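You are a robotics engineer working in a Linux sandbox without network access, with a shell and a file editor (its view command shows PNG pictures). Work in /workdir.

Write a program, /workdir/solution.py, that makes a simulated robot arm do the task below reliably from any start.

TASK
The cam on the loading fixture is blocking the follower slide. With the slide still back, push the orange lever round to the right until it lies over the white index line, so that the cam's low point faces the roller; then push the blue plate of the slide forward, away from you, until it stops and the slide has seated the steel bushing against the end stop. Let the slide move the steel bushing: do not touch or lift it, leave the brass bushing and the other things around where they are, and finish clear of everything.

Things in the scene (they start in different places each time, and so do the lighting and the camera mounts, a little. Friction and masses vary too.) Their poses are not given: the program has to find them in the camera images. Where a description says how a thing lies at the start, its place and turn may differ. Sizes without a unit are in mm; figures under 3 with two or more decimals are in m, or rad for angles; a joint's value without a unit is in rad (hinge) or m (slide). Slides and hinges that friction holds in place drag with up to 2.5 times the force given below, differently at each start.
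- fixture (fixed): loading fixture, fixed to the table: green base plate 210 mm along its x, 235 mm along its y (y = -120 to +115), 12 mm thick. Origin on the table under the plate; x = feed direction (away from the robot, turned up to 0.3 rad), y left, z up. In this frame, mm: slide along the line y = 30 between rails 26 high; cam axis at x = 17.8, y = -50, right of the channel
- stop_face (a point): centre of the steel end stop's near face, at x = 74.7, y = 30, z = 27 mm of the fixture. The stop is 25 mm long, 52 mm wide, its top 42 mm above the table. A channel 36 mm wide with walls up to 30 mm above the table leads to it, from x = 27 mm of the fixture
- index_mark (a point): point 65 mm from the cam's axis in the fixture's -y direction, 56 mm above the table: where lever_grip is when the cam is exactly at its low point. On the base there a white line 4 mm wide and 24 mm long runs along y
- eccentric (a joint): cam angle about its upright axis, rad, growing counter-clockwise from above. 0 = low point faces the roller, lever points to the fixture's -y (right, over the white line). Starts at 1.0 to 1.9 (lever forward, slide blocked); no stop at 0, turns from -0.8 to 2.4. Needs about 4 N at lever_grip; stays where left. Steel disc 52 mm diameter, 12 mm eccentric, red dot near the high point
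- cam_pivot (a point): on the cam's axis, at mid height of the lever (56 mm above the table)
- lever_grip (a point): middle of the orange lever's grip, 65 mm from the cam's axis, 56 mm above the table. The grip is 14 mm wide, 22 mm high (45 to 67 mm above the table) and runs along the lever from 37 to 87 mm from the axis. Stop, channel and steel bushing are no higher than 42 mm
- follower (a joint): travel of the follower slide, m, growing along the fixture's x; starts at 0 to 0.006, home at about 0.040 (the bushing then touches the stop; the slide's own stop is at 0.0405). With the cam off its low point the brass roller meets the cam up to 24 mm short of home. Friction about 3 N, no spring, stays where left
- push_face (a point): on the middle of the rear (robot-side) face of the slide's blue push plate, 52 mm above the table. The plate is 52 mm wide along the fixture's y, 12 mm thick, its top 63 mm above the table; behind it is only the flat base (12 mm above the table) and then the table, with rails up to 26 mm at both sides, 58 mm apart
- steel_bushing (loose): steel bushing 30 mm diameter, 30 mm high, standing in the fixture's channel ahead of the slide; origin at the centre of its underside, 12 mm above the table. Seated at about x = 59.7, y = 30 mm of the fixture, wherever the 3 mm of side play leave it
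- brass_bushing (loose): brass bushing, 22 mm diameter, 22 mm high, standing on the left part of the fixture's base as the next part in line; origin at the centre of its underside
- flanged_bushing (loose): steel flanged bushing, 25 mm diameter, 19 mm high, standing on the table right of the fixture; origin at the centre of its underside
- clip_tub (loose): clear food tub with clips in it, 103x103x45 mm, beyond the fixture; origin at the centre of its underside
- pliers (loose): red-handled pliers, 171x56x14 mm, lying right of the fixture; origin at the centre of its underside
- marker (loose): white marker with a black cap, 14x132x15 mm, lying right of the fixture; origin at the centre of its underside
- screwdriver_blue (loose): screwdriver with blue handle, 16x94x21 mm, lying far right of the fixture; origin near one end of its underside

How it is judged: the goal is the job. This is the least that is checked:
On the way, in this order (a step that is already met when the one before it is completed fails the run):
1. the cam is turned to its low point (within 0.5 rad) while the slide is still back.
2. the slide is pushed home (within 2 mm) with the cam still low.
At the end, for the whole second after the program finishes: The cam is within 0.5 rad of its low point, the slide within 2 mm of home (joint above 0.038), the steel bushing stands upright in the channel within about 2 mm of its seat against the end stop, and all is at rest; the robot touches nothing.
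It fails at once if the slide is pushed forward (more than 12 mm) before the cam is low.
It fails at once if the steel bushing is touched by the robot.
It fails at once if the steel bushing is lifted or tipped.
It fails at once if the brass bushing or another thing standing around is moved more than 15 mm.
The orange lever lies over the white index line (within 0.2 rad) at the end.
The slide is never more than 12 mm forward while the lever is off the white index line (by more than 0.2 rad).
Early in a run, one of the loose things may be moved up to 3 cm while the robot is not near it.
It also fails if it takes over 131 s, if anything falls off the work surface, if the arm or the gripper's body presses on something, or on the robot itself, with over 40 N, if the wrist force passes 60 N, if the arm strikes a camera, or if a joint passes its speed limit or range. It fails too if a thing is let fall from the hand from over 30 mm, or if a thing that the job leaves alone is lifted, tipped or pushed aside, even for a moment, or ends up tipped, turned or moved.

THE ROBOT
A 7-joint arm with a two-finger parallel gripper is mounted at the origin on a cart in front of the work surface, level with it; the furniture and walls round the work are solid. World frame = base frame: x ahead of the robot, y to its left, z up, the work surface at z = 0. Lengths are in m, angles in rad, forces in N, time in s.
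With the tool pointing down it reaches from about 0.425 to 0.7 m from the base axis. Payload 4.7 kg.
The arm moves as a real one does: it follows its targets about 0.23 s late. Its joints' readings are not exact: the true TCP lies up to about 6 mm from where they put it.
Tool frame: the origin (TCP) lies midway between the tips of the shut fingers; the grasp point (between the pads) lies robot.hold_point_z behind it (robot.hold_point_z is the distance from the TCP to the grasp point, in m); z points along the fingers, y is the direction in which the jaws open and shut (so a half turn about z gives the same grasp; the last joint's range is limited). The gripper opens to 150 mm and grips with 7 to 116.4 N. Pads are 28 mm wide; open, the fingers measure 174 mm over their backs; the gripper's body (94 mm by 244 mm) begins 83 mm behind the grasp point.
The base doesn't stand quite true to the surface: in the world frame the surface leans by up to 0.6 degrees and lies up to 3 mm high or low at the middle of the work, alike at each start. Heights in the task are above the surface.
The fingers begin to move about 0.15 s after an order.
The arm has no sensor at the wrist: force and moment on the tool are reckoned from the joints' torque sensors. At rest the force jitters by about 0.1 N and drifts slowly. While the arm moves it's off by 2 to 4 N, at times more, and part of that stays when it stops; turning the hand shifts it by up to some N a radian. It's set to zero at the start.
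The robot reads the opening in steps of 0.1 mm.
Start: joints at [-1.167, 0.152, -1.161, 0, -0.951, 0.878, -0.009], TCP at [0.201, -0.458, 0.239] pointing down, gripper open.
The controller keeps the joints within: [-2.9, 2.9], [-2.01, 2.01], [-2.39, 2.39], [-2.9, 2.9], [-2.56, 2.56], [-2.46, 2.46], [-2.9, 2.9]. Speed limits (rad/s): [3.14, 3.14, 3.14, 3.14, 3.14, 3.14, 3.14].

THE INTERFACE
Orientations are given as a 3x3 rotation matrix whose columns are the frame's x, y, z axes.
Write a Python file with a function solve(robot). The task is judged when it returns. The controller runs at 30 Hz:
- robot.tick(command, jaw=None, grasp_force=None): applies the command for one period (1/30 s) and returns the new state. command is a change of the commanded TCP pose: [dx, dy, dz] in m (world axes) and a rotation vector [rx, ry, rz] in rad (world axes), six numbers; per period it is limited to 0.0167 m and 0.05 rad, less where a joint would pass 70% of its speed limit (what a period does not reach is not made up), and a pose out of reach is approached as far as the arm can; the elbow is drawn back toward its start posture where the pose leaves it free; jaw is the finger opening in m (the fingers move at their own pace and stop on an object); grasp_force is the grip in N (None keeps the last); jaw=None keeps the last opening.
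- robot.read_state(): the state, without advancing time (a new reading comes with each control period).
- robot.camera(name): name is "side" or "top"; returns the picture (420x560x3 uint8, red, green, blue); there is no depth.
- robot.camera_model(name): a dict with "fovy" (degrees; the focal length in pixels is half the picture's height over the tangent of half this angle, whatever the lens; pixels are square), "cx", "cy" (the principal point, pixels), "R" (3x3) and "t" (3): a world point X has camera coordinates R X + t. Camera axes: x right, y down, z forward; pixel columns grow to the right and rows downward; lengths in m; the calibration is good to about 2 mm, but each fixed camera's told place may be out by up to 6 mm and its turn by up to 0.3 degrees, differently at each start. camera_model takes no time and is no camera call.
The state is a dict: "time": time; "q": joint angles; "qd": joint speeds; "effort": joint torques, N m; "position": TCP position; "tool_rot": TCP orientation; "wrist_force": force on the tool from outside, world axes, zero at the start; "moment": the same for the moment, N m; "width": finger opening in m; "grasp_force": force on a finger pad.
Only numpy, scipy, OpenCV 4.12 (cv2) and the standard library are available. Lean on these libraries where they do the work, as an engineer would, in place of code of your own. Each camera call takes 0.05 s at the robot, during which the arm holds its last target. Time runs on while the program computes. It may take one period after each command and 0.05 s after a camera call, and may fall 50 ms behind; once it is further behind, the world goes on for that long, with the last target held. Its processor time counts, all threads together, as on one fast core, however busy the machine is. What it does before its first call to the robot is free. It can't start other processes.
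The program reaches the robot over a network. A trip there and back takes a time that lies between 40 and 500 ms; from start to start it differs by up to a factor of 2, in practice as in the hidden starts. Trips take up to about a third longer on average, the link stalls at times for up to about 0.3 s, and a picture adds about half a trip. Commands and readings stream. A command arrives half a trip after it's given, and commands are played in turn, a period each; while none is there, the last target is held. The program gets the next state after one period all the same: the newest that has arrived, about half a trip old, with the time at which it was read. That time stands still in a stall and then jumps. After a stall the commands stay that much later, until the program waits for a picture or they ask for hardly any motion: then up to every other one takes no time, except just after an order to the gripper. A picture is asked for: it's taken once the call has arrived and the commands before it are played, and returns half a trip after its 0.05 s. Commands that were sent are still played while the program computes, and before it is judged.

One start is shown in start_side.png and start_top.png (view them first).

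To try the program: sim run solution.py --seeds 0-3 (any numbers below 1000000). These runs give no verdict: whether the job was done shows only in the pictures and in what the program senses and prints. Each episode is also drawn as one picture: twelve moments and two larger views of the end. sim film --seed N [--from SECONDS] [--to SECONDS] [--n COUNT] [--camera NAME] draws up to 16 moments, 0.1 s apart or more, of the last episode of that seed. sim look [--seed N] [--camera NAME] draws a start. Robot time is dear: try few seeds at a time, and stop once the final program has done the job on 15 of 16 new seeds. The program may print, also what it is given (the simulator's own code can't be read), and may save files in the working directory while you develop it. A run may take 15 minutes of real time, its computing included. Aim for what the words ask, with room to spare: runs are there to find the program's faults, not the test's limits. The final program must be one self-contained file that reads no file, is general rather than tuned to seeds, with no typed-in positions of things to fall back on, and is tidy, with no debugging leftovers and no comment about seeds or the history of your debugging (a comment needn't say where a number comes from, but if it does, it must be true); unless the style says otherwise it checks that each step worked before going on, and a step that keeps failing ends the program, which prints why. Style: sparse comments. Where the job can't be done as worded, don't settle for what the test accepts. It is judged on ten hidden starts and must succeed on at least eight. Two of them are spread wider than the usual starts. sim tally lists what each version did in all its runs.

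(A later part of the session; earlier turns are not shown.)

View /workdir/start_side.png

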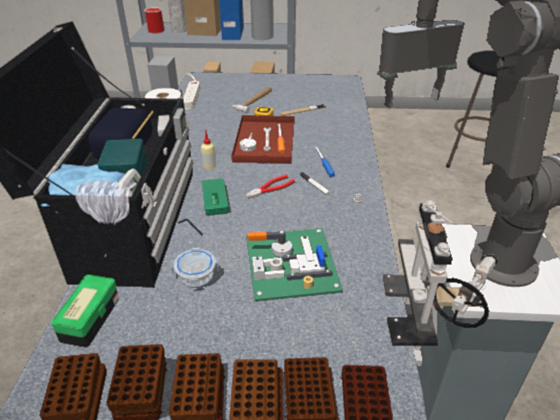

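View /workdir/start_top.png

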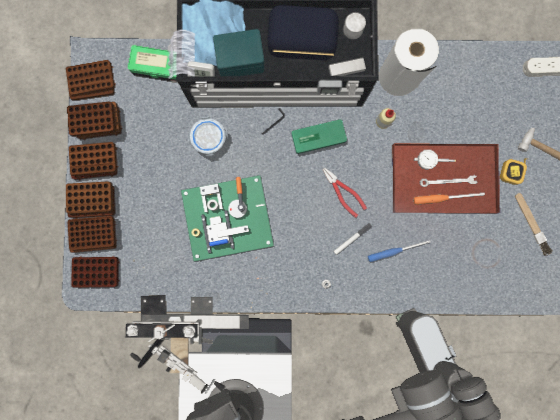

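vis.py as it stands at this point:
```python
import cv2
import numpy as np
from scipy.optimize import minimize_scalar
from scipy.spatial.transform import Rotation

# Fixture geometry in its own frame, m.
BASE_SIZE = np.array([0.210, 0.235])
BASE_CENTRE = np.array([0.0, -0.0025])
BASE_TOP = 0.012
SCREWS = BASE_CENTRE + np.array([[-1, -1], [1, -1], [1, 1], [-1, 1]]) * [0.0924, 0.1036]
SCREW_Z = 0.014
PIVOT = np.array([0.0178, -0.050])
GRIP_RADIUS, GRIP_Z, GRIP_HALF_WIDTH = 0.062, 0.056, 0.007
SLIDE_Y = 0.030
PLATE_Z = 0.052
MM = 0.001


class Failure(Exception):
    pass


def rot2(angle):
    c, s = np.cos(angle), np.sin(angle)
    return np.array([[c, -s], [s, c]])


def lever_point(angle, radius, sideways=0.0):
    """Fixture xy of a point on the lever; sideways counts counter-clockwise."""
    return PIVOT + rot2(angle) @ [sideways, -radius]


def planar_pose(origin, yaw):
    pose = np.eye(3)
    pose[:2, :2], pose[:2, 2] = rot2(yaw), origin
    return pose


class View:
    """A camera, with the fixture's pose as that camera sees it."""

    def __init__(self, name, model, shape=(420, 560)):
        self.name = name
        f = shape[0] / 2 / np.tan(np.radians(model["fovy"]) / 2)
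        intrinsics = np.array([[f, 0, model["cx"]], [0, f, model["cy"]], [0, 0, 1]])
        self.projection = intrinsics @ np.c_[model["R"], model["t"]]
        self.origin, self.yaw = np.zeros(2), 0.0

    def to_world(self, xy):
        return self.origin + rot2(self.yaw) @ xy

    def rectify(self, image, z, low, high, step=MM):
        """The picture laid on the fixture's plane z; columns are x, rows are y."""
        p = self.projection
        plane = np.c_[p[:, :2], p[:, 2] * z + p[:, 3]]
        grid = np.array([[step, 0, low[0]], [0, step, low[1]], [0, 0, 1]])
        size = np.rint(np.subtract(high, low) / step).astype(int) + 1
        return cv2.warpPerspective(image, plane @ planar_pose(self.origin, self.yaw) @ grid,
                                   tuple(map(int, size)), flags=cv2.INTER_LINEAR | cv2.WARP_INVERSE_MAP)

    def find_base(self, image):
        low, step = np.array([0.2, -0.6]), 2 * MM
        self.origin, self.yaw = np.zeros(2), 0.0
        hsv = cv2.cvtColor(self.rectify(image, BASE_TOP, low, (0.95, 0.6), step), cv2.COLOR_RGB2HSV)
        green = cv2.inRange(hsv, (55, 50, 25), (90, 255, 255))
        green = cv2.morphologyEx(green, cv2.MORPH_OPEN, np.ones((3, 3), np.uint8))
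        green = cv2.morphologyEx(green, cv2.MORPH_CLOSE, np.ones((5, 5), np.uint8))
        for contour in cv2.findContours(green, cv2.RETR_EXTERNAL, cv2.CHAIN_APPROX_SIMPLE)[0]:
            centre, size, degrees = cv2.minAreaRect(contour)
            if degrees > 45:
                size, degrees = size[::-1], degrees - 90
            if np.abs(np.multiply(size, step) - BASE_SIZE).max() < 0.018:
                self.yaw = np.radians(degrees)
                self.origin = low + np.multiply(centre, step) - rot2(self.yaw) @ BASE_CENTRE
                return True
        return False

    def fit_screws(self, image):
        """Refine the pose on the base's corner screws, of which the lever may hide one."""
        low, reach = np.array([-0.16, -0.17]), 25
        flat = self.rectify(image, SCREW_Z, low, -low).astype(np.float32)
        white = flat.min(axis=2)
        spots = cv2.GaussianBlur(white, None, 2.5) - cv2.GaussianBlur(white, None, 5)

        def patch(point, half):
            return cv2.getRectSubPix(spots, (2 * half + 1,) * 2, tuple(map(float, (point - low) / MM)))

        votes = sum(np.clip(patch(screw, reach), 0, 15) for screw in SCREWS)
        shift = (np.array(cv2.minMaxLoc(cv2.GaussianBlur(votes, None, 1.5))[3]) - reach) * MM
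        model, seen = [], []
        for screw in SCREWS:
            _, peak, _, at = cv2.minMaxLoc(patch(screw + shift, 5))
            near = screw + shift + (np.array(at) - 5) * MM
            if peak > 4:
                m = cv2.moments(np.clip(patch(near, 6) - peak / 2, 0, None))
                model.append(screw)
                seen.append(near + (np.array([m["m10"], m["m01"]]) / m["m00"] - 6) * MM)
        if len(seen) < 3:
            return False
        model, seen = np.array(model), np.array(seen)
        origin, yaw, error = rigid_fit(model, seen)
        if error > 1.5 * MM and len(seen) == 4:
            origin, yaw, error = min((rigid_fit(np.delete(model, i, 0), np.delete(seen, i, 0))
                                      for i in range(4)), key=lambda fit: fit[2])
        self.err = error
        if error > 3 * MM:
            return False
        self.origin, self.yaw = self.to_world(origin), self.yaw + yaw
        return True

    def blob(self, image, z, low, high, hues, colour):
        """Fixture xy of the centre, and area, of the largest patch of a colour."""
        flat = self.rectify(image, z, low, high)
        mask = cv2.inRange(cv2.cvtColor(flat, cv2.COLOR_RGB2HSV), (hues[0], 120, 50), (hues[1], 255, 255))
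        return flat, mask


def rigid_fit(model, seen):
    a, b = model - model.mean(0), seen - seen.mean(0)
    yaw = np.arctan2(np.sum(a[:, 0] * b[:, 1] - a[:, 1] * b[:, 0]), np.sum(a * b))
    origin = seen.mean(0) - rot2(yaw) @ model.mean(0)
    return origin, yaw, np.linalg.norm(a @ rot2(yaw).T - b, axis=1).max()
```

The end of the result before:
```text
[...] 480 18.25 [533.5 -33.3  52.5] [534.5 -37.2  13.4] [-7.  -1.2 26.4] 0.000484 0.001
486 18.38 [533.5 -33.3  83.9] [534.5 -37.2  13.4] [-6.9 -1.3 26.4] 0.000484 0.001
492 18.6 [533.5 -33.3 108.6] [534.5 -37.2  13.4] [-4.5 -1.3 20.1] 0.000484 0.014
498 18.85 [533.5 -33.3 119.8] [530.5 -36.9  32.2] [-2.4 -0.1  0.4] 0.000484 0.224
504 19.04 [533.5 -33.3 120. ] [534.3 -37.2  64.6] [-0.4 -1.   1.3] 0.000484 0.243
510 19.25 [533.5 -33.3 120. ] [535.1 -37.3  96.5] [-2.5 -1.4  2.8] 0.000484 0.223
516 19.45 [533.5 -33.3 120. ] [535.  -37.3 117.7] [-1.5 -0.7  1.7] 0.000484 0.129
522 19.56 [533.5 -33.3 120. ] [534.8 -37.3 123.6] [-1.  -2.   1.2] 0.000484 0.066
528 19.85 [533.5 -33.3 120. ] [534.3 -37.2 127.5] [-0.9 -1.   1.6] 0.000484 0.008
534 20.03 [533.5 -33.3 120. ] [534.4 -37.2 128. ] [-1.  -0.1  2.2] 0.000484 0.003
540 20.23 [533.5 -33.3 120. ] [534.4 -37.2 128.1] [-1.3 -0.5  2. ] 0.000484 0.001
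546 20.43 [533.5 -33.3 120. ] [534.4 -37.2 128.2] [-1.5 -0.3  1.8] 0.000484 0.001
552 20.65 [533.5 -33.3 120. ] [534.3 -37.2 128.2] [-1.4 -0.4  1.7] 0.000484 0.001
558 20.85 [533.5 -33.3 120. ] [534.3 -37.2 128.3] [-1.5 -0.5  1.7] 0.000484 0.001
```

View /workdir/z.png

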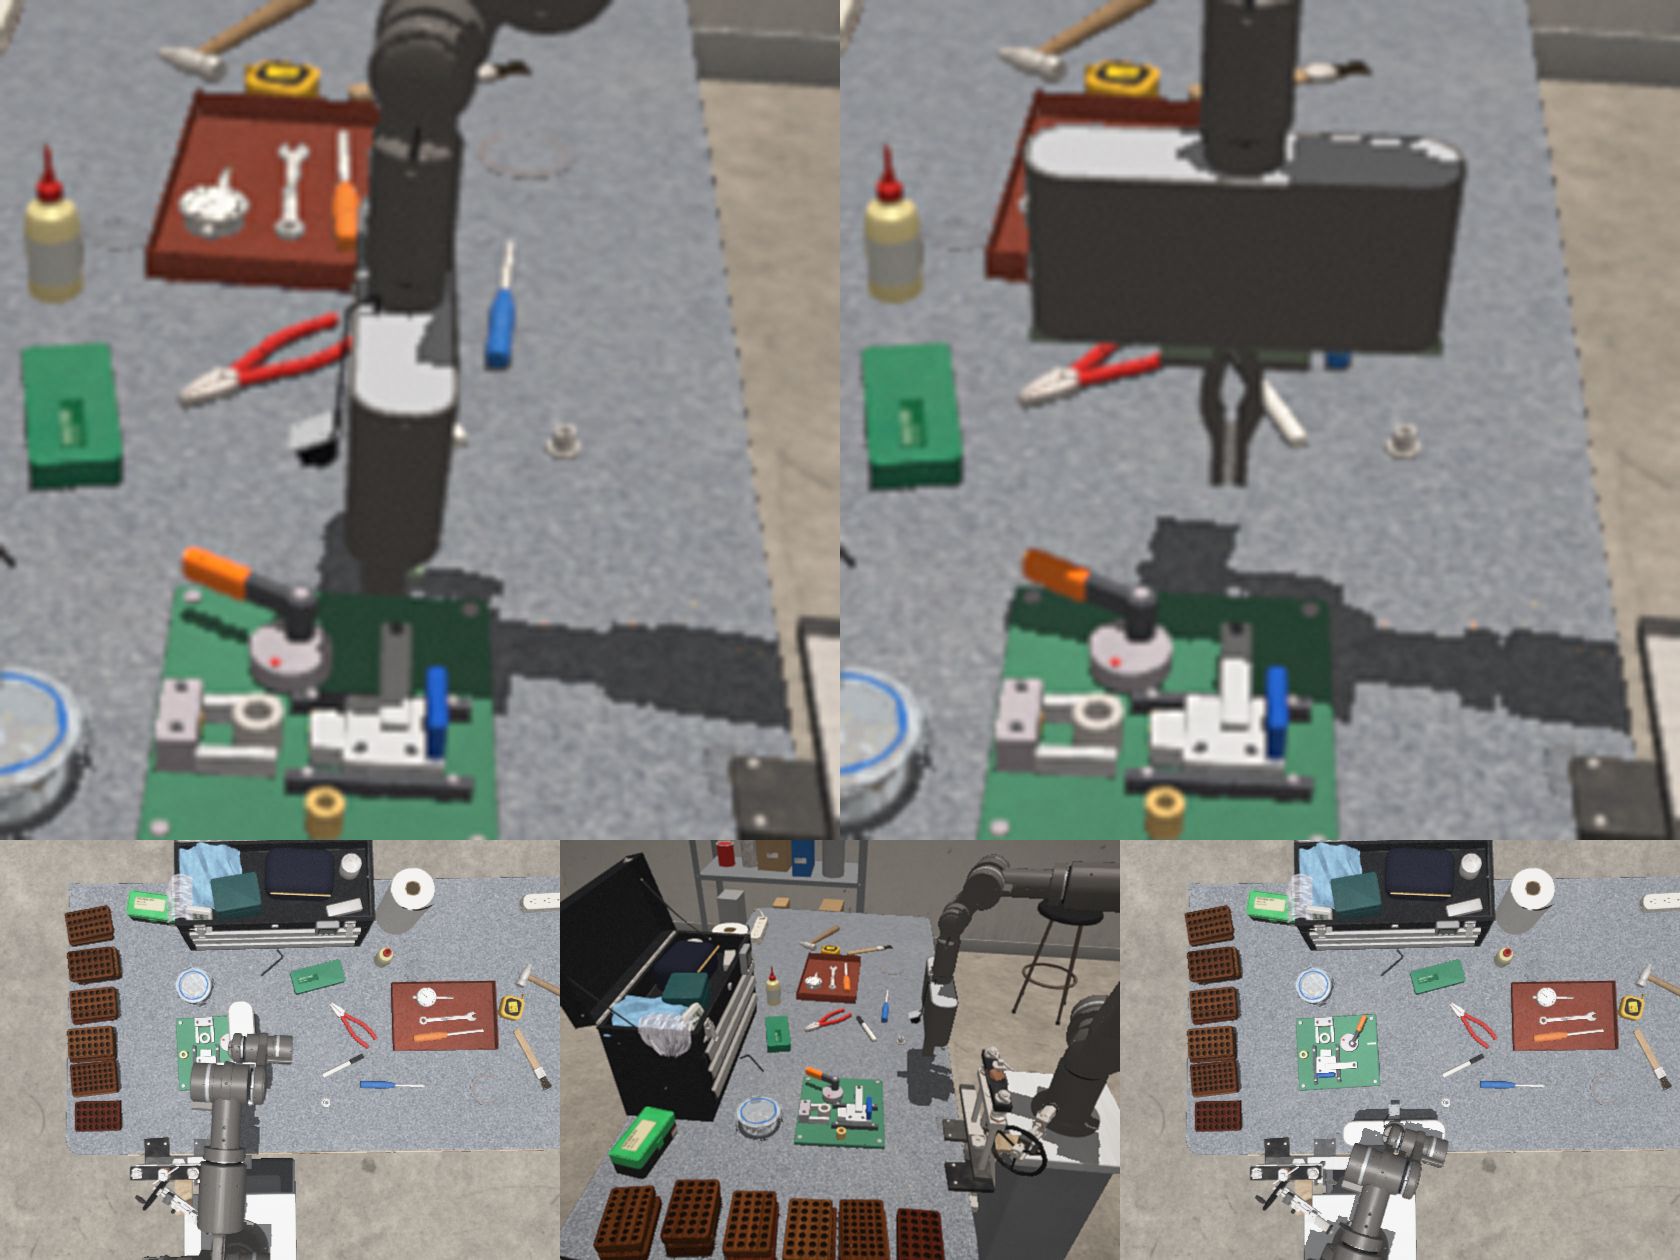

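```bash
cd /workdir; cat > solution.py <<'E'
"""Turn the fixture's cam to its low point, then push the slide home, with the shut fingers."""
import cv2
import numpy as np
from scipy.spatial.transform import Rotation

MM = 0.001
RATE = 30

# The fixture in its own frame, m.
BASE_SIZE = np.array([0.210, 0.235])
BASE_CENTRE = np.array([0.0, -0.0025])
BASE_TOP = 0.012
SCREWS = BASE_CENTRE + np.array([[-1, -1], [1, -1], [1, 1], [-1, 1]]) * [0.0924, 0.1036]
SCREW_Z = 0.014
BARE_SPOT = np.array([-0.035, -0.095])
PIVOT = np.array([0.0178, -0.050])
GRIP_RADIUS, GRIP_Z, GRIP_HALF_WIDTH = 0.063, 0.056, 0.007
SLIDE_Y, SLIDE_TRAVEL = 0.030, 0.040
PLATE_HOME_X, PLATE_Z, PLATE_HALF_THICKNESS = -0.029, 0.052, 0.006
SEAT_X, BUSHING_TOP = 0.0597, 0.042

FINGERS_HALF_WIDTH, FINGERS_HALF_THICKNESS = 0.014, 0.012
HOVER_Z, LEVER_PUSH_Z, PLATE_PUSH_Z = 0.100, 0.051, 0.045
MARGIN = 0.017  # covers the cameras' and the arm's position errors
LEVER_TOLERANCE = 0.05
FORCE_LIMIT = 35.0


class Failure(Exception):
    pass


def rot2(angle):
    c, s = np.cos(angle), np.sin(angle)
    return np.array([[c, -s], [s, c]])


def rigid_fit(model, seen):
    """Origin, yaw and largest residual of the best planar fit."""
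    a, b = model - model.mean(0), seen - seen.mean(0)
    yaw = np.arctan2(np.sum(a[:, 0] * b[:, 1] - a[:, 1] * b[:, 0]), np.sum(a * b))
    origin = seen.mean(0) - rot2(yaw) @ model.mean(0)
    return origin, yaw, np.linalg.norm(a @ rot2(yaw).T - b, axis=1).max()


class View:
    """A camera with its own fixture pose, so that its mounting error cancels in readings."""

    def __init__(self, model):
        focal = 210 / np.tan(np.radians(model["fovy"]) / 2)
        intrinsics = np.array([[focal, 0, model["cx"]], [0, focal, model["cy"]], [0, 0, 1]])
        self.projection = intrinsics @ np.c_[model["R"], model["t"]]
        self.origin, self.yaw = np.zeros(2), 0.0

    def rectify(self, image, z, low, high, step=MM):
        """The picture laid on the fixture's plane z; columns are x, rows are y."""
        p = self.projection
        plane = np.c_[p[:, :2], p[:, 2] * z + p[:, 3]]
        turn = rot2(self.yaw)
        grid = np.vstack([np.c_[turn * step, self.origin + turn @ low], [0, 0, 1]])
        size = tuple(int(round(n)) + 1 for n in np.subtract(high, low) / step)
        return cv2.warpPerspective(image, plane @ grid, size,
                                   flags=cv2.INTER_LINEAR | cv2.WARP_INVERSE_MAP)

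    def find_base(self, image):
        """Rough pose: the best match of the base's outline, green inside and not outside."""
        low, step = np.array([0.15, -0.55]), 4 * MM
        self.origin, self.yaw = np.zeros(2), 0.0
        hsv = cv2.cvtColor(self.rectify(image, BASE_TOP, low, (0.95, 0.6), step), cv2.COLOR_RGB2HSV)
        green = cv2.inRange(hsv, (50, 45, 25), (92, 255, 255)).astype(np.float32) / 255
        cells = np.dstack(np.meshgrid(*[np.arange(-45, 46) * step] * 2))
        matches = []
        for yaw in np.arange(-0.7, 0.71, 0.025):
            beyond = (np.abs(cells @ rot2(yaw)) - BASE_SIZE / 2).max(axis=2)
            inside, outside = (-0.015 < beyond) & (beyond <= 0), (0 < beyond) & (beyond < 0.015)
            kernel = (inside / inside.sum() - outside / outside.sum()).astype(np.float32)
            _, score, _, at = cv2.minMaxLoc(cv2.filter2D(green, -1, kernel))
            matches.append((score, yaw, at))
        score, self.yaw, at = max(matches)
        self.origin = low + np.multiply(at, step) - rot2(self.yaw) @ BASE_CENTRE
        return score > 0.5

    def fit_screws(self, image):
        """Refine the pose on the base's corner screws, of which the lever may hide one."""
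        low, reach = np.array([-0.16, -0.17]), 25
        white = self.rectify(image, SCREW_Z, low, -low).min(axis=2).astype(np.float32)
        spots = cv2.GaussianBlur(white, None, 2.5) - cv2.GaussianBlur(white, None, 5)

        def patch(point, half):
            return cv2.getRectSubPix(spots, (2 * half + 1,) * 2, ((point - low) / MM).tolist())

        votes = sum(np.clip(patch(screw, reach), 0, 15) for screw in SCREWS)
        shift = (np.array(cv2.minMaxLoc(cv2.GaussianBlur(votes, None, 1.5))[3]) - reach) * MM
        model, seen = [], []
        for screw in SCREWS:
            _, peak, _, at = cv2.minMaxLoc(patch(screw + shift, 5))
            near = screw + shift + (np.array(at) - 5) * MM
            if peak > 4:
                m = cv2.moments(np.clip(patch(near, 6) - peak / 2, 0, None))
                model.append(screw)
                seen.append(near + (np.array([m["m10"], m["m01"]]) / m["m00"] - 6) * MM)
        if len(seen) < 3:
            return False
        model, seen = np.array(model), np.array(seen)
        origin, yaw, error = rigid_fit(model, seen)
        if error > 1.5 * MM and len(seen) == 4:
            fits = [rigid_fit(np.delete(model, i, 0), np.delete(seen, i, 0)) for i in range(4)]
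            origin, yaw, error = min(fits, key=lambda fit: fit[2])
        if error > 3 * MM:
            return False
        self.origin, self.yaw = self.origin + rot2(self.yaw) @ origin, self.yaw + yaw
        return True

    def colour_centre(self, image, z, low, high, hues):
        """Fixture xy of the largest vivid patch of these hues, or None."""
        hsv = cv2.cvtColor(self.rectify(image, z, low, high), cv2.COLOR_RGB2HSV)
        mask = cv2.inRange(hsv, (hues[0], 90, 40), (hues[1], 255, 255))
        count, _, stats, centres = cv2.connectedComponentsWithStats(mask)
        areas = stats[1:, cv2.CC_STAT_AREA]
        if count < 2 or areas.max() < 300:
            return None
        return low + centres[1 + areas.argmax()] * MM

    def lever_angle(self, image):
        centre = self.colour_centre(image, GRIP_Z, PIVOT - (0.08, 0.115), PIVOT + (0.105, 0.08), (7, 19))
        if centre is None or abs(np.linalg.norm(centre - PIVOT) - GRIP_RADIUS) > 8 * MM:
            return None
        dx, dy = centre - PIVOT
        return np.arctan2(dx, -dy)

    def slide_travel(self, image):
        centre = self.colour_centre(image, PLATE_Z, (-0.095, -0.015), (-0.005, 0.075), (100, 125))
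        return None if centre is None else centre[0] - PLATE_HOME_X + SLIDE_TRAVEL

    def bushing_gap(self, image):
        """How far the steel bushing's bright rim lies short of its seat."""
        low, step = np.array([0.015, SLIDE_Y - 0.018]), MM / 2
        flat = self.rectify(image, BUSHING_TOP, low, (0.082, SLIDE_Y + 0.018), step)
        radius = np.hypot(*np.mgrid[-28:29, -28:29]) * step
        rim = (radius > 0.009).astype(np.float32)
        scores = cv2.matchTemplate(flat.min(axis=2).astype(np.float32), rim, cv2.TM_CCOEFF_NORMED,
                                   mask=(radius <= 0.014).astype(np.float32))
        return SEAT_X - low[0] - (cv2.minMaxLoc(scores)[3][0] + 28) * step


def pointing_down(yaw):
    """Tool orientation; at yaw 0 the jaws open along the world's y."""
    return Rotation.from_euler("yz", [np.pi, yaw])


class Arm:
    """Streams smooth moves and keeps track of the commanded pose."""

    def __init__(self, robot):
        self.robot = robot
        self.state = robot.read_state()
        self.anchor()

    def anchor(self):
        self.position = np.array(self.state["position"])
        self.rotation = Rotation.from_matrix(self.state["tool_rot"])

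    def step(self, position, rotation):
        command = np.r_[position - self.position, (rotation * self.rotation.inv()).as_rotvec()]
        self.state = self.robot.tick(command, jaw=0.0, grasp_force=40.0)
        self.position, self.rotation = position, rotation

    def follow(self, path, seconds, guarded=True):
        """Run along path(u) -> (position, rotation), u from 0 to 1, easing in and out."""
        count = int(max(seconds, 0.5) * RATE)
        for i in range(1, count + 1):
            self.step(*path((1 - np.cos(np.pi * i / count)) / 2))
            if guarded and np.linalg.norm(self.state["wrist_force"]) > FORCE_LIMIT:
                raise Failure("the hand ran into something")

    def move(self, position, rotation=None, speed=0.1, round_base=False, guarded=True):
        start, first = self.position, self.rotation
        turn = np.zeros(3) if rotation is None else (rotation * first.inv()).as_rotvec()
        radii = np.hypot(*start[:2]), np.hypot(*position[:2])

        def path(u):
            point = start + (position - start) * u
            if round_base:
                point[:2] *= np.interp(u, (0, 1), radii) / np.hypot(*point[:2])
            return point, Rotation.from_rotvec(turn * u) * first

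        seconds = max(np.linalg.norm(position - start) / speed, np.linalg.norm(turn) / 0.7)
        self.follow(path, seconds, guarded)

    def settle(self, tolerance=2.5 * MM):
        """Wait until fresh readings show the arm at rest on its target."""
        still = 0
        for _ in range(5 * RATE):
            before = self.state["time"]
            self.step(self.position, self.rotation)
            if self.state["time"] > before:
                there = np.linalg.norm(self.state["position"] - self.position) < tolerance
                still = still + 1 if there and np.abs(self.state["qd"]).max() < 0.012 else 0
                if still >= 5:
                    return
        raise Failure("the arm did not reach its target")

    def creep(self, direction, distance, force, zero, lead):
        """Advance until resisted by the force; returns the position there, or None.

        The target stays within lead of the reading, which bounds the force whatever the delay.
        """
        start = self.position
        for _ in range(16 * RATE):
            reading = np.array(self.state["position"])
            if (zero - self.state["wrist_force"]) @ direction > force:
                return reading
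            if (reading - start) @ direction > distance:
                break
            room = lead - (self.position - reading) @ direction
            self.step(self.position + direction * np.clip(room, 0, 0.005 / RATE), self.rotation)
        return None


class Job:
    def __init__(self, robot):
        self.robot = robot
        self.top, self.side = View(robot.camera_model("top")), View(robot.camera_model("side"))
        self.origin, self.yaw, self.table_z = None, 0.0, 0.0
        self.arm = Arm(robot)
        self.park_pose = self.arm.position + (0, 0, 0.01), self.arm.rotation
        self.parked = True

    def point(self, xy, z):
        return np.r_[self.origin + rot2(self.yaw) @ xy, self.table_z + z]

    def locate_fixture(self):
        for _ in range(3):
            image = self.robot.camera("top")
            if self.top.find_base(image) and self.top.fit_screws(image):
                break
        else:
            raise Failure("the fixture was not found")
        self.side.origin, self.side.yaw = self.top.origin, self.top.yaw
        if not any(self.side.fit_screws(self.robot.camera("side")) for _ in range(3)):
            self.side = None
        self.origin = np.mean([view.origin for view in (self.top, self.side) if view], axis=0)
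        self.yaw = self.top.yaw

    def survey(self):
        """Lever angle, slide travel and bushing gap, seen from above with the arm out of the way."""
        self.park()
        for _ in range(3):
            image = self.robot.camera("top")
            angle, travel = self.top.lever_angle(image), self.top.slide_travel(image)
            if angle is not None and travel is not None:
                return angle, travel, self.top.bushing_gap(image)
        raise Failure("the lever or the blue plate cannot be seen")

    def look_at_lever(self):
        angle = self.side.lever_angle(self.robot.camera("side")) if self.side else None
        return self.survey()[0] if angle is None else angle

    def hover(self, xy, turn=0.0):
        """Go above a fixture point, the hand turned by turn from the fixture's axes."""
        target, rotation = self.point(xy, HOVER_Z), pointing_down(self.yaw + turn)
        if self.parked:
            # Come in over the fixture's middle, away from the things at the table's edge.
            self.arm.move(self.point(BARE_SPOT, HOVER_Z + 0.03), pointing_down(self.yaw), 0.2, round_base=True)
            self.arm.settle(tolerance=0.03)
            self.arm.anchor()
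            self.parked = False
        self.arm.move(target, rotation)
        self.arm.settle()

    def rise(self, guarded=True):
        height = max(self.arm.position[2], self.table_z + HOVER_Z)
        self.arm.move(np.r_[self.arm.position[:2], height], speed=0.06, guarded=guarded)

    def park(self):
        if not self.parked:
            self.arm.move(self.point(BARE_SPOT, HOVER_Z + 0.03), speed=0.12)
            self.arm.move(*self.park_pose, speed=0.2, round_base=True)
            self.arm.settle(tolerance=0.01)
            self.parked = True

    def touch_base(self):
        """Find the fixture's height as the arm reckons it: the lever leaves little room in z."""
        self.hover(BARE_SPOT)
        self.arm.move(self.point(BARE_SPOT, BASE_TOP + 0.013), speed=0.06)
        self.arm.settle()
        contact = self.arm.creep(np.array([0, 0, -1.0]), 0.026, 6.0, self.arm.state["wrist_force"], 3.5 * MM)
        if contact is None:
            raise Failure("the fixture's base was not felt where it was seen")
        self.table_z = contact[2] - BASE_TOP
        self.rise(guarded=False)

    def push_lever(self, start, end):
        """Sweep the fingers' back round the cam's axis, then stand off above the lever."""
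        side = np.sign(start - end)

        def beside(angle, gap):
            offset = side * (GRIP_HALF_WIDTH + FINGERS_HALF_THICKNESS + gap)
            return PIVOT + rot2(angle) @ [offset, -GRIP_RADIUS]

        def arc(u):
            angle = start + (end - start) * u
            return self.point(beside(angle, 0), LEVER_PUSH_Z), pointing_down(self.yaw + angle - np.pi / 2)

        self.hover(beside(start, MARGIN), start - np.pi / 2)
        self.arm.move(self.point(beside(start, MARGIN), LEVER_PUSH_Z), speed=0.035)
        self.arm.settle()
        self.arm.move(arc(0)[0], speed=0.015)
        self.arm.follow(arc, 0.8 + abs(end - start) / 0.35)
        self.arm.settle(tolerance=6 * MM)
        self.arm.move(self.point(beside(end, MARGIN), LEVER_PUSH_Z), speed=0.03)
        self.rise()
        self.arm.settle()

    def turn_cam(self, angle):
        """Stop short on the long sweep, then finish with the error that it showed taken out."""
        lag = {True: 0.0, False: 0.0}
        for _ in range(5):
            if abs(angle) < LEVER_TOLERANCE:
                return
            clockwise = angle > 0
            start = angle - lag[clockwise]
            end = (0.2 if angle > 0.6 else 0.0) - lag[clockwise]
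            self.push_lever(start, end)
            angle = self.look_at_lever()
            lag[clockwise] = np.clip(angle - end, -0.25, 0.25)
            print(f"lever at {angle:.3f} rad")
        if abs(angle) > 2 * LEVER_TOLERANCE:
            raise Failure("the lever does not come to lie over the index line")

    def push_slide(self, travel):
        """Push the blue plate until it stops; returns whether the stop was felt."""
        forward = np.r_[rot2(self.yaw)[:, 0], 0]
        home = np.array([PLATE_HOME_X - PLATE_HALF_THICKNESS - FINGERS_HALF_WIDTH, SLIDE_Y])
        behind = home + (travel - SLIDE_TRAVEL - MARGIN, 0)
        self.hover(behind)
        self.arm.move(self.point(behind, PLATE_PUSH_Z), speed=0.035)
        self.arm.settle()
        zero = self.arm.state["wrist_force"]
        self.arm.move(self.point(home - (MARGIN, 0), PLATE_PUSH_Z), speed=0.014)
        contact = self.arm.creep(forward, 2 * MARGIN, 15.0, zero, 5 * MM)
        self.arm.move(self.arm.position - forward * 0.015, speed=0.02, guarded=False)
        self.rise()
        return contact is not None

    def run(self):
        self.locate_fixture()
        angle, travel, _ = self.survey()
        print(f"at the start: lever at {angle:.3f} rad, slide at {travel / MM:.1f} mm")
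        self.touch_base()
        for _ in range(3):
            self.turn_cam(angle)
            stopped = self.push_slide(travel)
            angle, travel, gap = self.survey()
            print(f"stop felt: {stopped}, lever at {angle:.3f} rad, slide at {travel / MM:.1f} mm, "
                  f"bushing {gap / MM:.1f} mm from its seat")
            if abs(angle) > 3 * LEVER_TOLERANCE:
                raise Failure("the lever left the index line while the slide was pushed")
            if stopped and travel > SLIDE_TRAVEL - 2 * MM and abs(gap) < 3 * MM:
                return
            angle = 0.0
        raise Failure("the slide does not seat the bushing")


def solve(robot):
    job = Job(robot)
    try:
        job.run()
        print("done: cam low, slide home, bushing seated")
    except Failure as reason:
        print(f"stopped: {reason}")
        job.rise(guarded=False)
E
cat > t2.py <<'E'
from solution import *
import glob,pickle,time
print(pointing_down(.3).as_matrix().round(2))
for f in sorted(glob.glob('data/g_*')):
    d=pickle.load(open(f,'rb'));a,b=d['top'][0],d['side'][0]
    t=View(d['top'][1]);s=View(d['side'][1]);t0=time.process_time()
    r=t.find_base(a),t.fit_screws(a);s.origin,s.yaw=t.origin,t.yaw
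    print(r,s.fit_screws(b),round(time.process_time()-t0,2),t.origin.round(4),np.round([t.yaw,t.lever_angle(a),s.lever_angle(b),t.slide_travel(a)*1e3,s.slide_travel(b)*1e3,t.bushing_gap(a)*1e3],3))
E
python3 t2.py
cat > tail.py <<'E'

import pickle as _pk, time as _tm
_solve=solve
class _R:
    def __init__(s,r): s.r=r; s.L=[]; s.P=[]; s.c=np.zeros(3)
    def __getattr__(s,n): return getattr(s.r,n)
    def tick(s,c,**k):
        st=s.r.tick(c,**k); s.c=s.c+c[:3]; s.L.append((s.c,st)); return st
    def camera(s,n):
        im=s.r.camera(n); s.P.append((n,im,s.r.camera_model(n))); return im
_creep=Arm.creep
def _c(self,d,*a):
    t=self.state['time'];p=self.position;r=_creep(self,d,*a)
    print('  creep t %.1f-%.1f'%(t,self.state['time']),'went',None if r is None else round((r-p)@d*1e3,1),'lead',round((self.position-self.state['position'])@d*1e3,1),None if r is None else r.round(4),a[2].round(1));return r
Arm.creep=_c
def solve(robot):
    r=_R(robot)
    try:_solve(r)
    finally:_pk.dump((r.L,r.P),open('data/r_%d.pkl'%int(_tm.time()*1000),'wb'))
E
cat solution.py tail.py > dev.py
```

```text
[[-0.96 -0.3   0.  ]
 [-0.3   0.96  0.  ]
 [-0.    0.   -1.  ]]
(True, True) True 0.28 [0.521  0.0086] [-0.294  1.724  1.781  5.486  3.349 18.7  ]
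(True, True) True 0.28 [0.5176 0.0919] [-0.248  1.539  1.554  4.381  3.374 22.2  ]
(True, True) True 0.27 [0.5994 0.0159] [ 0.267  1.288  1.269  1.792  2.964 17.2  ]
(True, True) True 0.27 [0.5586 0.0563] [ 0.05   1.088  1.068  2.7    2.378 19.7  ]
(True, True) True 0.28 [0.4979 0.0743] [-0.256  1.548  1.554  2.652  1.9   17.2  ]
(True, True) True 0.29 [0.478  0.1186] [-0.133  1.056  1.04   2.466  2.269 20.7  ]
(True, True) True 0.31 [ 0.5127 -0.0464] [-0.073  1.888  1.871  3.314  3.505 18.2  ]
(True, True) True 0.3 [0.5555 0.1684] [-0.161  1.264  1.257  4.848  4.42  23.7  ]
```

```bash
cd /workdir; sim run dev.py --seeds 6
```

```text
seed 6: ran (32.86 s, 0.16 s of it while the program computed)
  peaks (forces smoothed over 0.04 s; joint_speed as a share of its limit): {'wrist_N': 23.12, 'joint_speed': 0.21}
  printed:
    at the start: lever at 1.888 rad, slide at 3.3 mm
      creep t 8.8-12.2 went 11.8 lead 3.5 [ 0.4711 -0.1334  0.0132] [-5.6 -0.4  4.6]
    stopped: the arm did not reach its target
seed 6 drawn, picture: /workdir/pics/film_10_6.png
1 run
```

```bash
cd /workdir; cat > log.py <<'E'
import pickle,glob,sys,numpy as np
L,P=pickle.load(open(sorted(glob.glob('data/r_*'))[int(sys.argv[1])],'rb'))
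a,b,k=float(sys.argv[2]),float(sys.argv[3]),int(sys.argv[4])
off=[s['position']-c for c,s in L if s['time']>6 and np.abs(s['qd']).max()<.005][0]
for c,s in L[::k]:
    if a<=s['time']<=b: print(round(s['time'],2),((c+off)*1e3).round(1),(s['position']*1e3).round(1),s['wrist_force'].round(1),np.abs(s['qd']).max().round(3),s['q'][6].round(2))
E
python3 log.py -1 12 40 8
```

View /workdir/pics/film_10_6.png

```text
12.21 [ 471.  -133.8   10.4] [ 471.1 -133.4   13.2] [-7.7 -1.4 10.2] 0.002 -0.21
12.42 [ 471.  -133.8   19. ] [ 471.1 -133.4   13.2] [-9.3 -1.1 17.3] 0.002 -0.21
12.74 [ 471.  -133.8   38.9] [ 471.1 -133.4   13.2] [-10.7  -0.8  23.9] 0.0 -0.21
13.01 [ 471.  -133.8   64. ] [ 471.1 -133.4   13.2] [-10.7  -0.7  23.9] 0.001 -0.21
13.24 [ 471.  -133.8   86.6] [ 469.6 -132.9   16.1] [-4.3 -2.2  2.7] 0.165 -0.21
13.53 [ 471.  -133.8  100. ] [ 470.6 -133.2   46.1] [-5.1 -3.2  3.3] 0.146 -0.21
13.79 [ 473.4 -131.8  101.8] [ 471.2 -133.4   71.2] [-6.5 -2.   3.9] 0.138 -0.21
14.07 [ 491.4 -116.7  101.8] [ 471.2 -133.4   91.8] [-5.2 -0.7  2.9] 0.088 -0.21
14.33 [521.1 -91.6 101.8] [ 471.2 -133.2   99.8] [-4.7 -0.4  2.7] 0.033 -0.21
14.59 [552.3 -65.4 101.8] [ 477.2 -129.2  103.4] [-7.1 -1.4  3.8] 0.132 -0.22
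14.87 [574.  -47.1 101.8] [ 501.6 -108.6  101.8] [-7.1 -1.   5. ] 0.254 -0.24
15.14 [579.4 -42.6 101.8] [529.1 -82.  101.4] [-4.8  1.1  3.7] 0.147 -0.26
15.41 [579.4 -42.6 101.8] [546.8 -73.9 101.4] [-5.2 -3.3  2.7] 0.278 -0.29
15.66 [579.4 -42.6 101.8] [569.1 -47.5 101.2] [-7.2 -1.4  5.3] 0.191 -0.31
15.93 [579.4 -42.6 101.8] [579.  -42.4 101.3] [-5.4 -2.6  2.4] 0.037 -0.32
16.2 [579.4 -42.6 101.8] [579.5 -42.3 101.3] [-5.9 -3.   2.7] 0.005 -0.33
16.46 [579.4 -42.6  98.5] [579.7 -42.3 101.4] [-5.9 -3.2  3.1] 0.001 -0.33
16.68 [579.4 -42.6  87.9] [579.8 -42.3 101.4] [-5.7 -2.9  2.9] 0.001 -0.33
17.01 [579.4 -42.6  73.6] [579.8 -42.3 100.9] [-5.6 -3.3  2.8] 0.015 -0.33
17.22 [579.4 -42.6  60.6] [582.4 -42.5  97.7] [-5.4 -2.3  3.6] 0.099 -0.33
17.55 [579.4 -42.6  53.4] [579.1 -42.3  82.1] [-6.2 -2.2  3.8] 0.059 -0.33
17.81 [579.4 -42.6  52.8] [579.2 -42.3  70.4] [-6.1 -2.6  3.1] 0.075 -0.33
18.07 [579.4 -42.6  52.8] [579.2 -42.3  58.8] [-6.8 -2.7  3.2] 0.051 -0.33
18.34 [579.4 -42.6  52.8] [579.2 -42.3  53.3] [-6.8 -2.6  5.1] 0.014 -0.33
18.57 [579.4 -42.8  52.8] [579.3 -42.3  52.5] [-6.4 -2.2  5. ] 0.005 -0.33
18.87 [580.2 -45.9  52.8] [579.4 -42.3  52.3] [-6.6 -2.8  4. ] 0.001 -0.33
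19.07 [581.6 -51.6  52.8] [579.5 -42.3  52.3] [-6.3 -2.6  4.1] 0.001 -0.33
19.4 [583.  -57.   52.8] [579.  -43.9  51.3] [-5.4 -2.1  4.5] 0.02 -0.33
19.68 [583.5 -59.1  52.8] [578.  -48.4  49.1] [-5.5 -2.1  3.6] 0.035 -0.34
19.92 [583.8 -59.7  52.8] [581.4 -53.7  51.4] [-5.7 -1.4  4.6] 0.033 -0.35
20.15 [584.7 -61.3  52.8] [582.9 -57.3  52. ] [-6.  -0.2  3.9] 0.016 -0.35
20.46 [586.1 -64.   52.8] [583.5 -58.7  52.2] [-6.8 -1.1  4.2] 0.038 -0.35
20.75 [587.8 -67.8  52.8] [583.9 -59.5  52.3] [-6.7 -2.2  3.8] 0.064 -0.34
21.01 [589.6 -72.6  52.8] [584.5 -60.7  52.3] [-6.9 -0.8  3.3] 0.2 -0.32
21.27 [591.2 -78.5  52.8] [585.3 -61.3  52.3] [-5.1  5.7  4.7] 0.191 -0.28
21.51 [592.3 -85.2  52.8] [587.  -64.5  52.3] [-6.2  6.4  4.9] 0.238 -0.23
21.79 [592.8 -92.7  52.8] [589.3 -69.6  52.3] [-4.9  5.6  2.9] 0.291 -0.15
22.06 [ 592.3 -100.6   52.8] [591.3 -75.5  52.3] [-5.2  7.7  3. ] 0.332 -0.07
22.33 [ 590.8 -108.7   52.8] [593.  -82.6  52.2] [-5.1  7.5  3.4] 0.368 0.03
22.61 [ 588.3 -116.6   52.8] [593.9 -90.4  52.2] [-3.1  7.3  1.6] 0.394 0.13
22.86 [ 584.9 -124.    52.8] [593.9 -97.9  52.2] [-2.8  8.2  2.8] 0.411 0.24
23.12 [ 580.7 -130.8   52.8] [ 593.  -105.9   52.2] [-1.4  6.9  2.3] 0.42 0.35
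23.41 [ 576.  -136.6   52.8] [ 590.9 -114.3   52.2] [-1.9  8.3  4.3] 0.421 0.47
23.62 [ 571.2 -141.5   52.8] [ 588.6 -120.4   52.2] [-0.7  7.2  5.3] 0.414 0.56
23.94 [ 566.5 -145.4   52.8] [ 584.5 -128.4   52.2] [0.6 7.6 0.2] 0.394 0.68
24.21 [ 562.3 -148.3   52.8] [ 580.6 -134.3   52.2] [0.5 8.7 2.1] 0.367 0.79
24.46 [ 558.7 -150.4   52.8] [ 579.3 -139.7   52.7] [2.4 6.2 1.4] 0.333 0.87
24.74 [ 556.  -151.8   52.8] [ 574.8 -144.2   52.7] [2.5 7.1 1.2] 0.288 0.96
24.99 [ 554.3 -152.6   52.8] [ 571.3 -147.3   52.7] [5.2 5.5 1.2] 0.243 1.03
25.23 [ 553.8 -152.9   52.8] [ 568.5 -149.5   52.8] [5.  5.4 1.7] 0.195 1.08
25.55 [ 553.8 -152.9   52.8] [ 565.5 -151.5   52.8] [ 7.4  5.5 -1.2] 0.122 1.13
25.8 [ 553.8 -152.9   52.8] [ 564.2 -152.4   52.8] [ 7.2  3.9 -1.3] 0.062 1.15
26.01 [ 553.8 -152.9   52.8] [ 563.7 -152.7   52.8] [ 6.6  3.1 -1.3] 0.018 1.16
26.34 [ 553.8 -152.9   52.8] [ 563.6 -152.8   52.8] [ 6.7  3.2 -1.3] 0.001 1.16
26.62 [ 553.8 -152.9   52.8] [ 563.6 -152.8   52.8] [ 6.6  3.2 -1.3] 0.001 1.16
26.86 [ 553.8 -152.9   52.8] [ 563.6 -152.8   52.8] [ 6.7  3.2 -1.3] 0.0 1.16
27.14 [ 553.8 -152.9   52.8] [ 563.5 -152.8   52.8] [ 6.7  3.  -1.2] 0.001 1.16
27.4 [ 553.8 -152.9   52.8] [ 563.5 -152.8   52.8] [ 6.7  3.  -1.1] 0.001 1.16
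27.62 [ 553.8 -152.9   52.8] [ 563.5 -152.8   52.8] [ 6.8  3.  -1.1] 0.001 1.16
27.94 [ 553.8 -152.9   52.8] [ 563.5 -152.8   52.8] [ 6.7  3.  -1.1] 0.001 1.16
28.21 [ 553.8 -152.9   52.8] [ 563.5 -152.8   52.8] [ 6.7  3.  -1.1] 0.001 1.16
28.46 [ 553.8 -152.9   52.8] [ 563.5 -152.8   52.8] [ 6.7  3.1 -1.1] 0.001 1.16
28.73 [ 553.8 -152.9   52.8] [ 563.5 -152.8   52.8] [ 6.7  2.9 -1.2] 0.001 1.16
28.99 [ 553.8 -152.9   52.8] [ 563.5 -152.8   52.8] [ 6.7  2.8 -1.2] 0.001 1.16
29.23 [ 553.8 -152.9   52.8] [ 563.5 -152.8   52.8] [ 6.7  2.7 -1.3] 0.001 1.16
29.54 [ 553.8 -152.9   52.8] [ 563.5 -152.8   52.8] [ 6.7  2.8 -1.3] 0.001 1.16
29.81 [ 553.8 -152.9   52.8] [ 563.5 -152.8   52.8] [ 6.7  2.7 -1.2] 0.001 1.16
30.05 [ 553.8 -152.9   52.8] [ 563.5 -152.8   52.8] [ 6.7  2.8 -1.2] 0.001 1.16
30.32 [ 553.8 -152.9   53.6] [ 563.5 -152.8   52.8] [ 6.7  2.7 -1.3] 0.001 1.16
30.61 [ 553.8 -152.9   70.9] [ 563.5 -152.8   52.8] [ 6.6  2.8 -1.2] 0.0 1.16
30.84 [ 553.8 -152.9   94.6] [ 563.5 -152.8   52.8] [ 6.8  2.8 -1.5] 0.002 1.16
```

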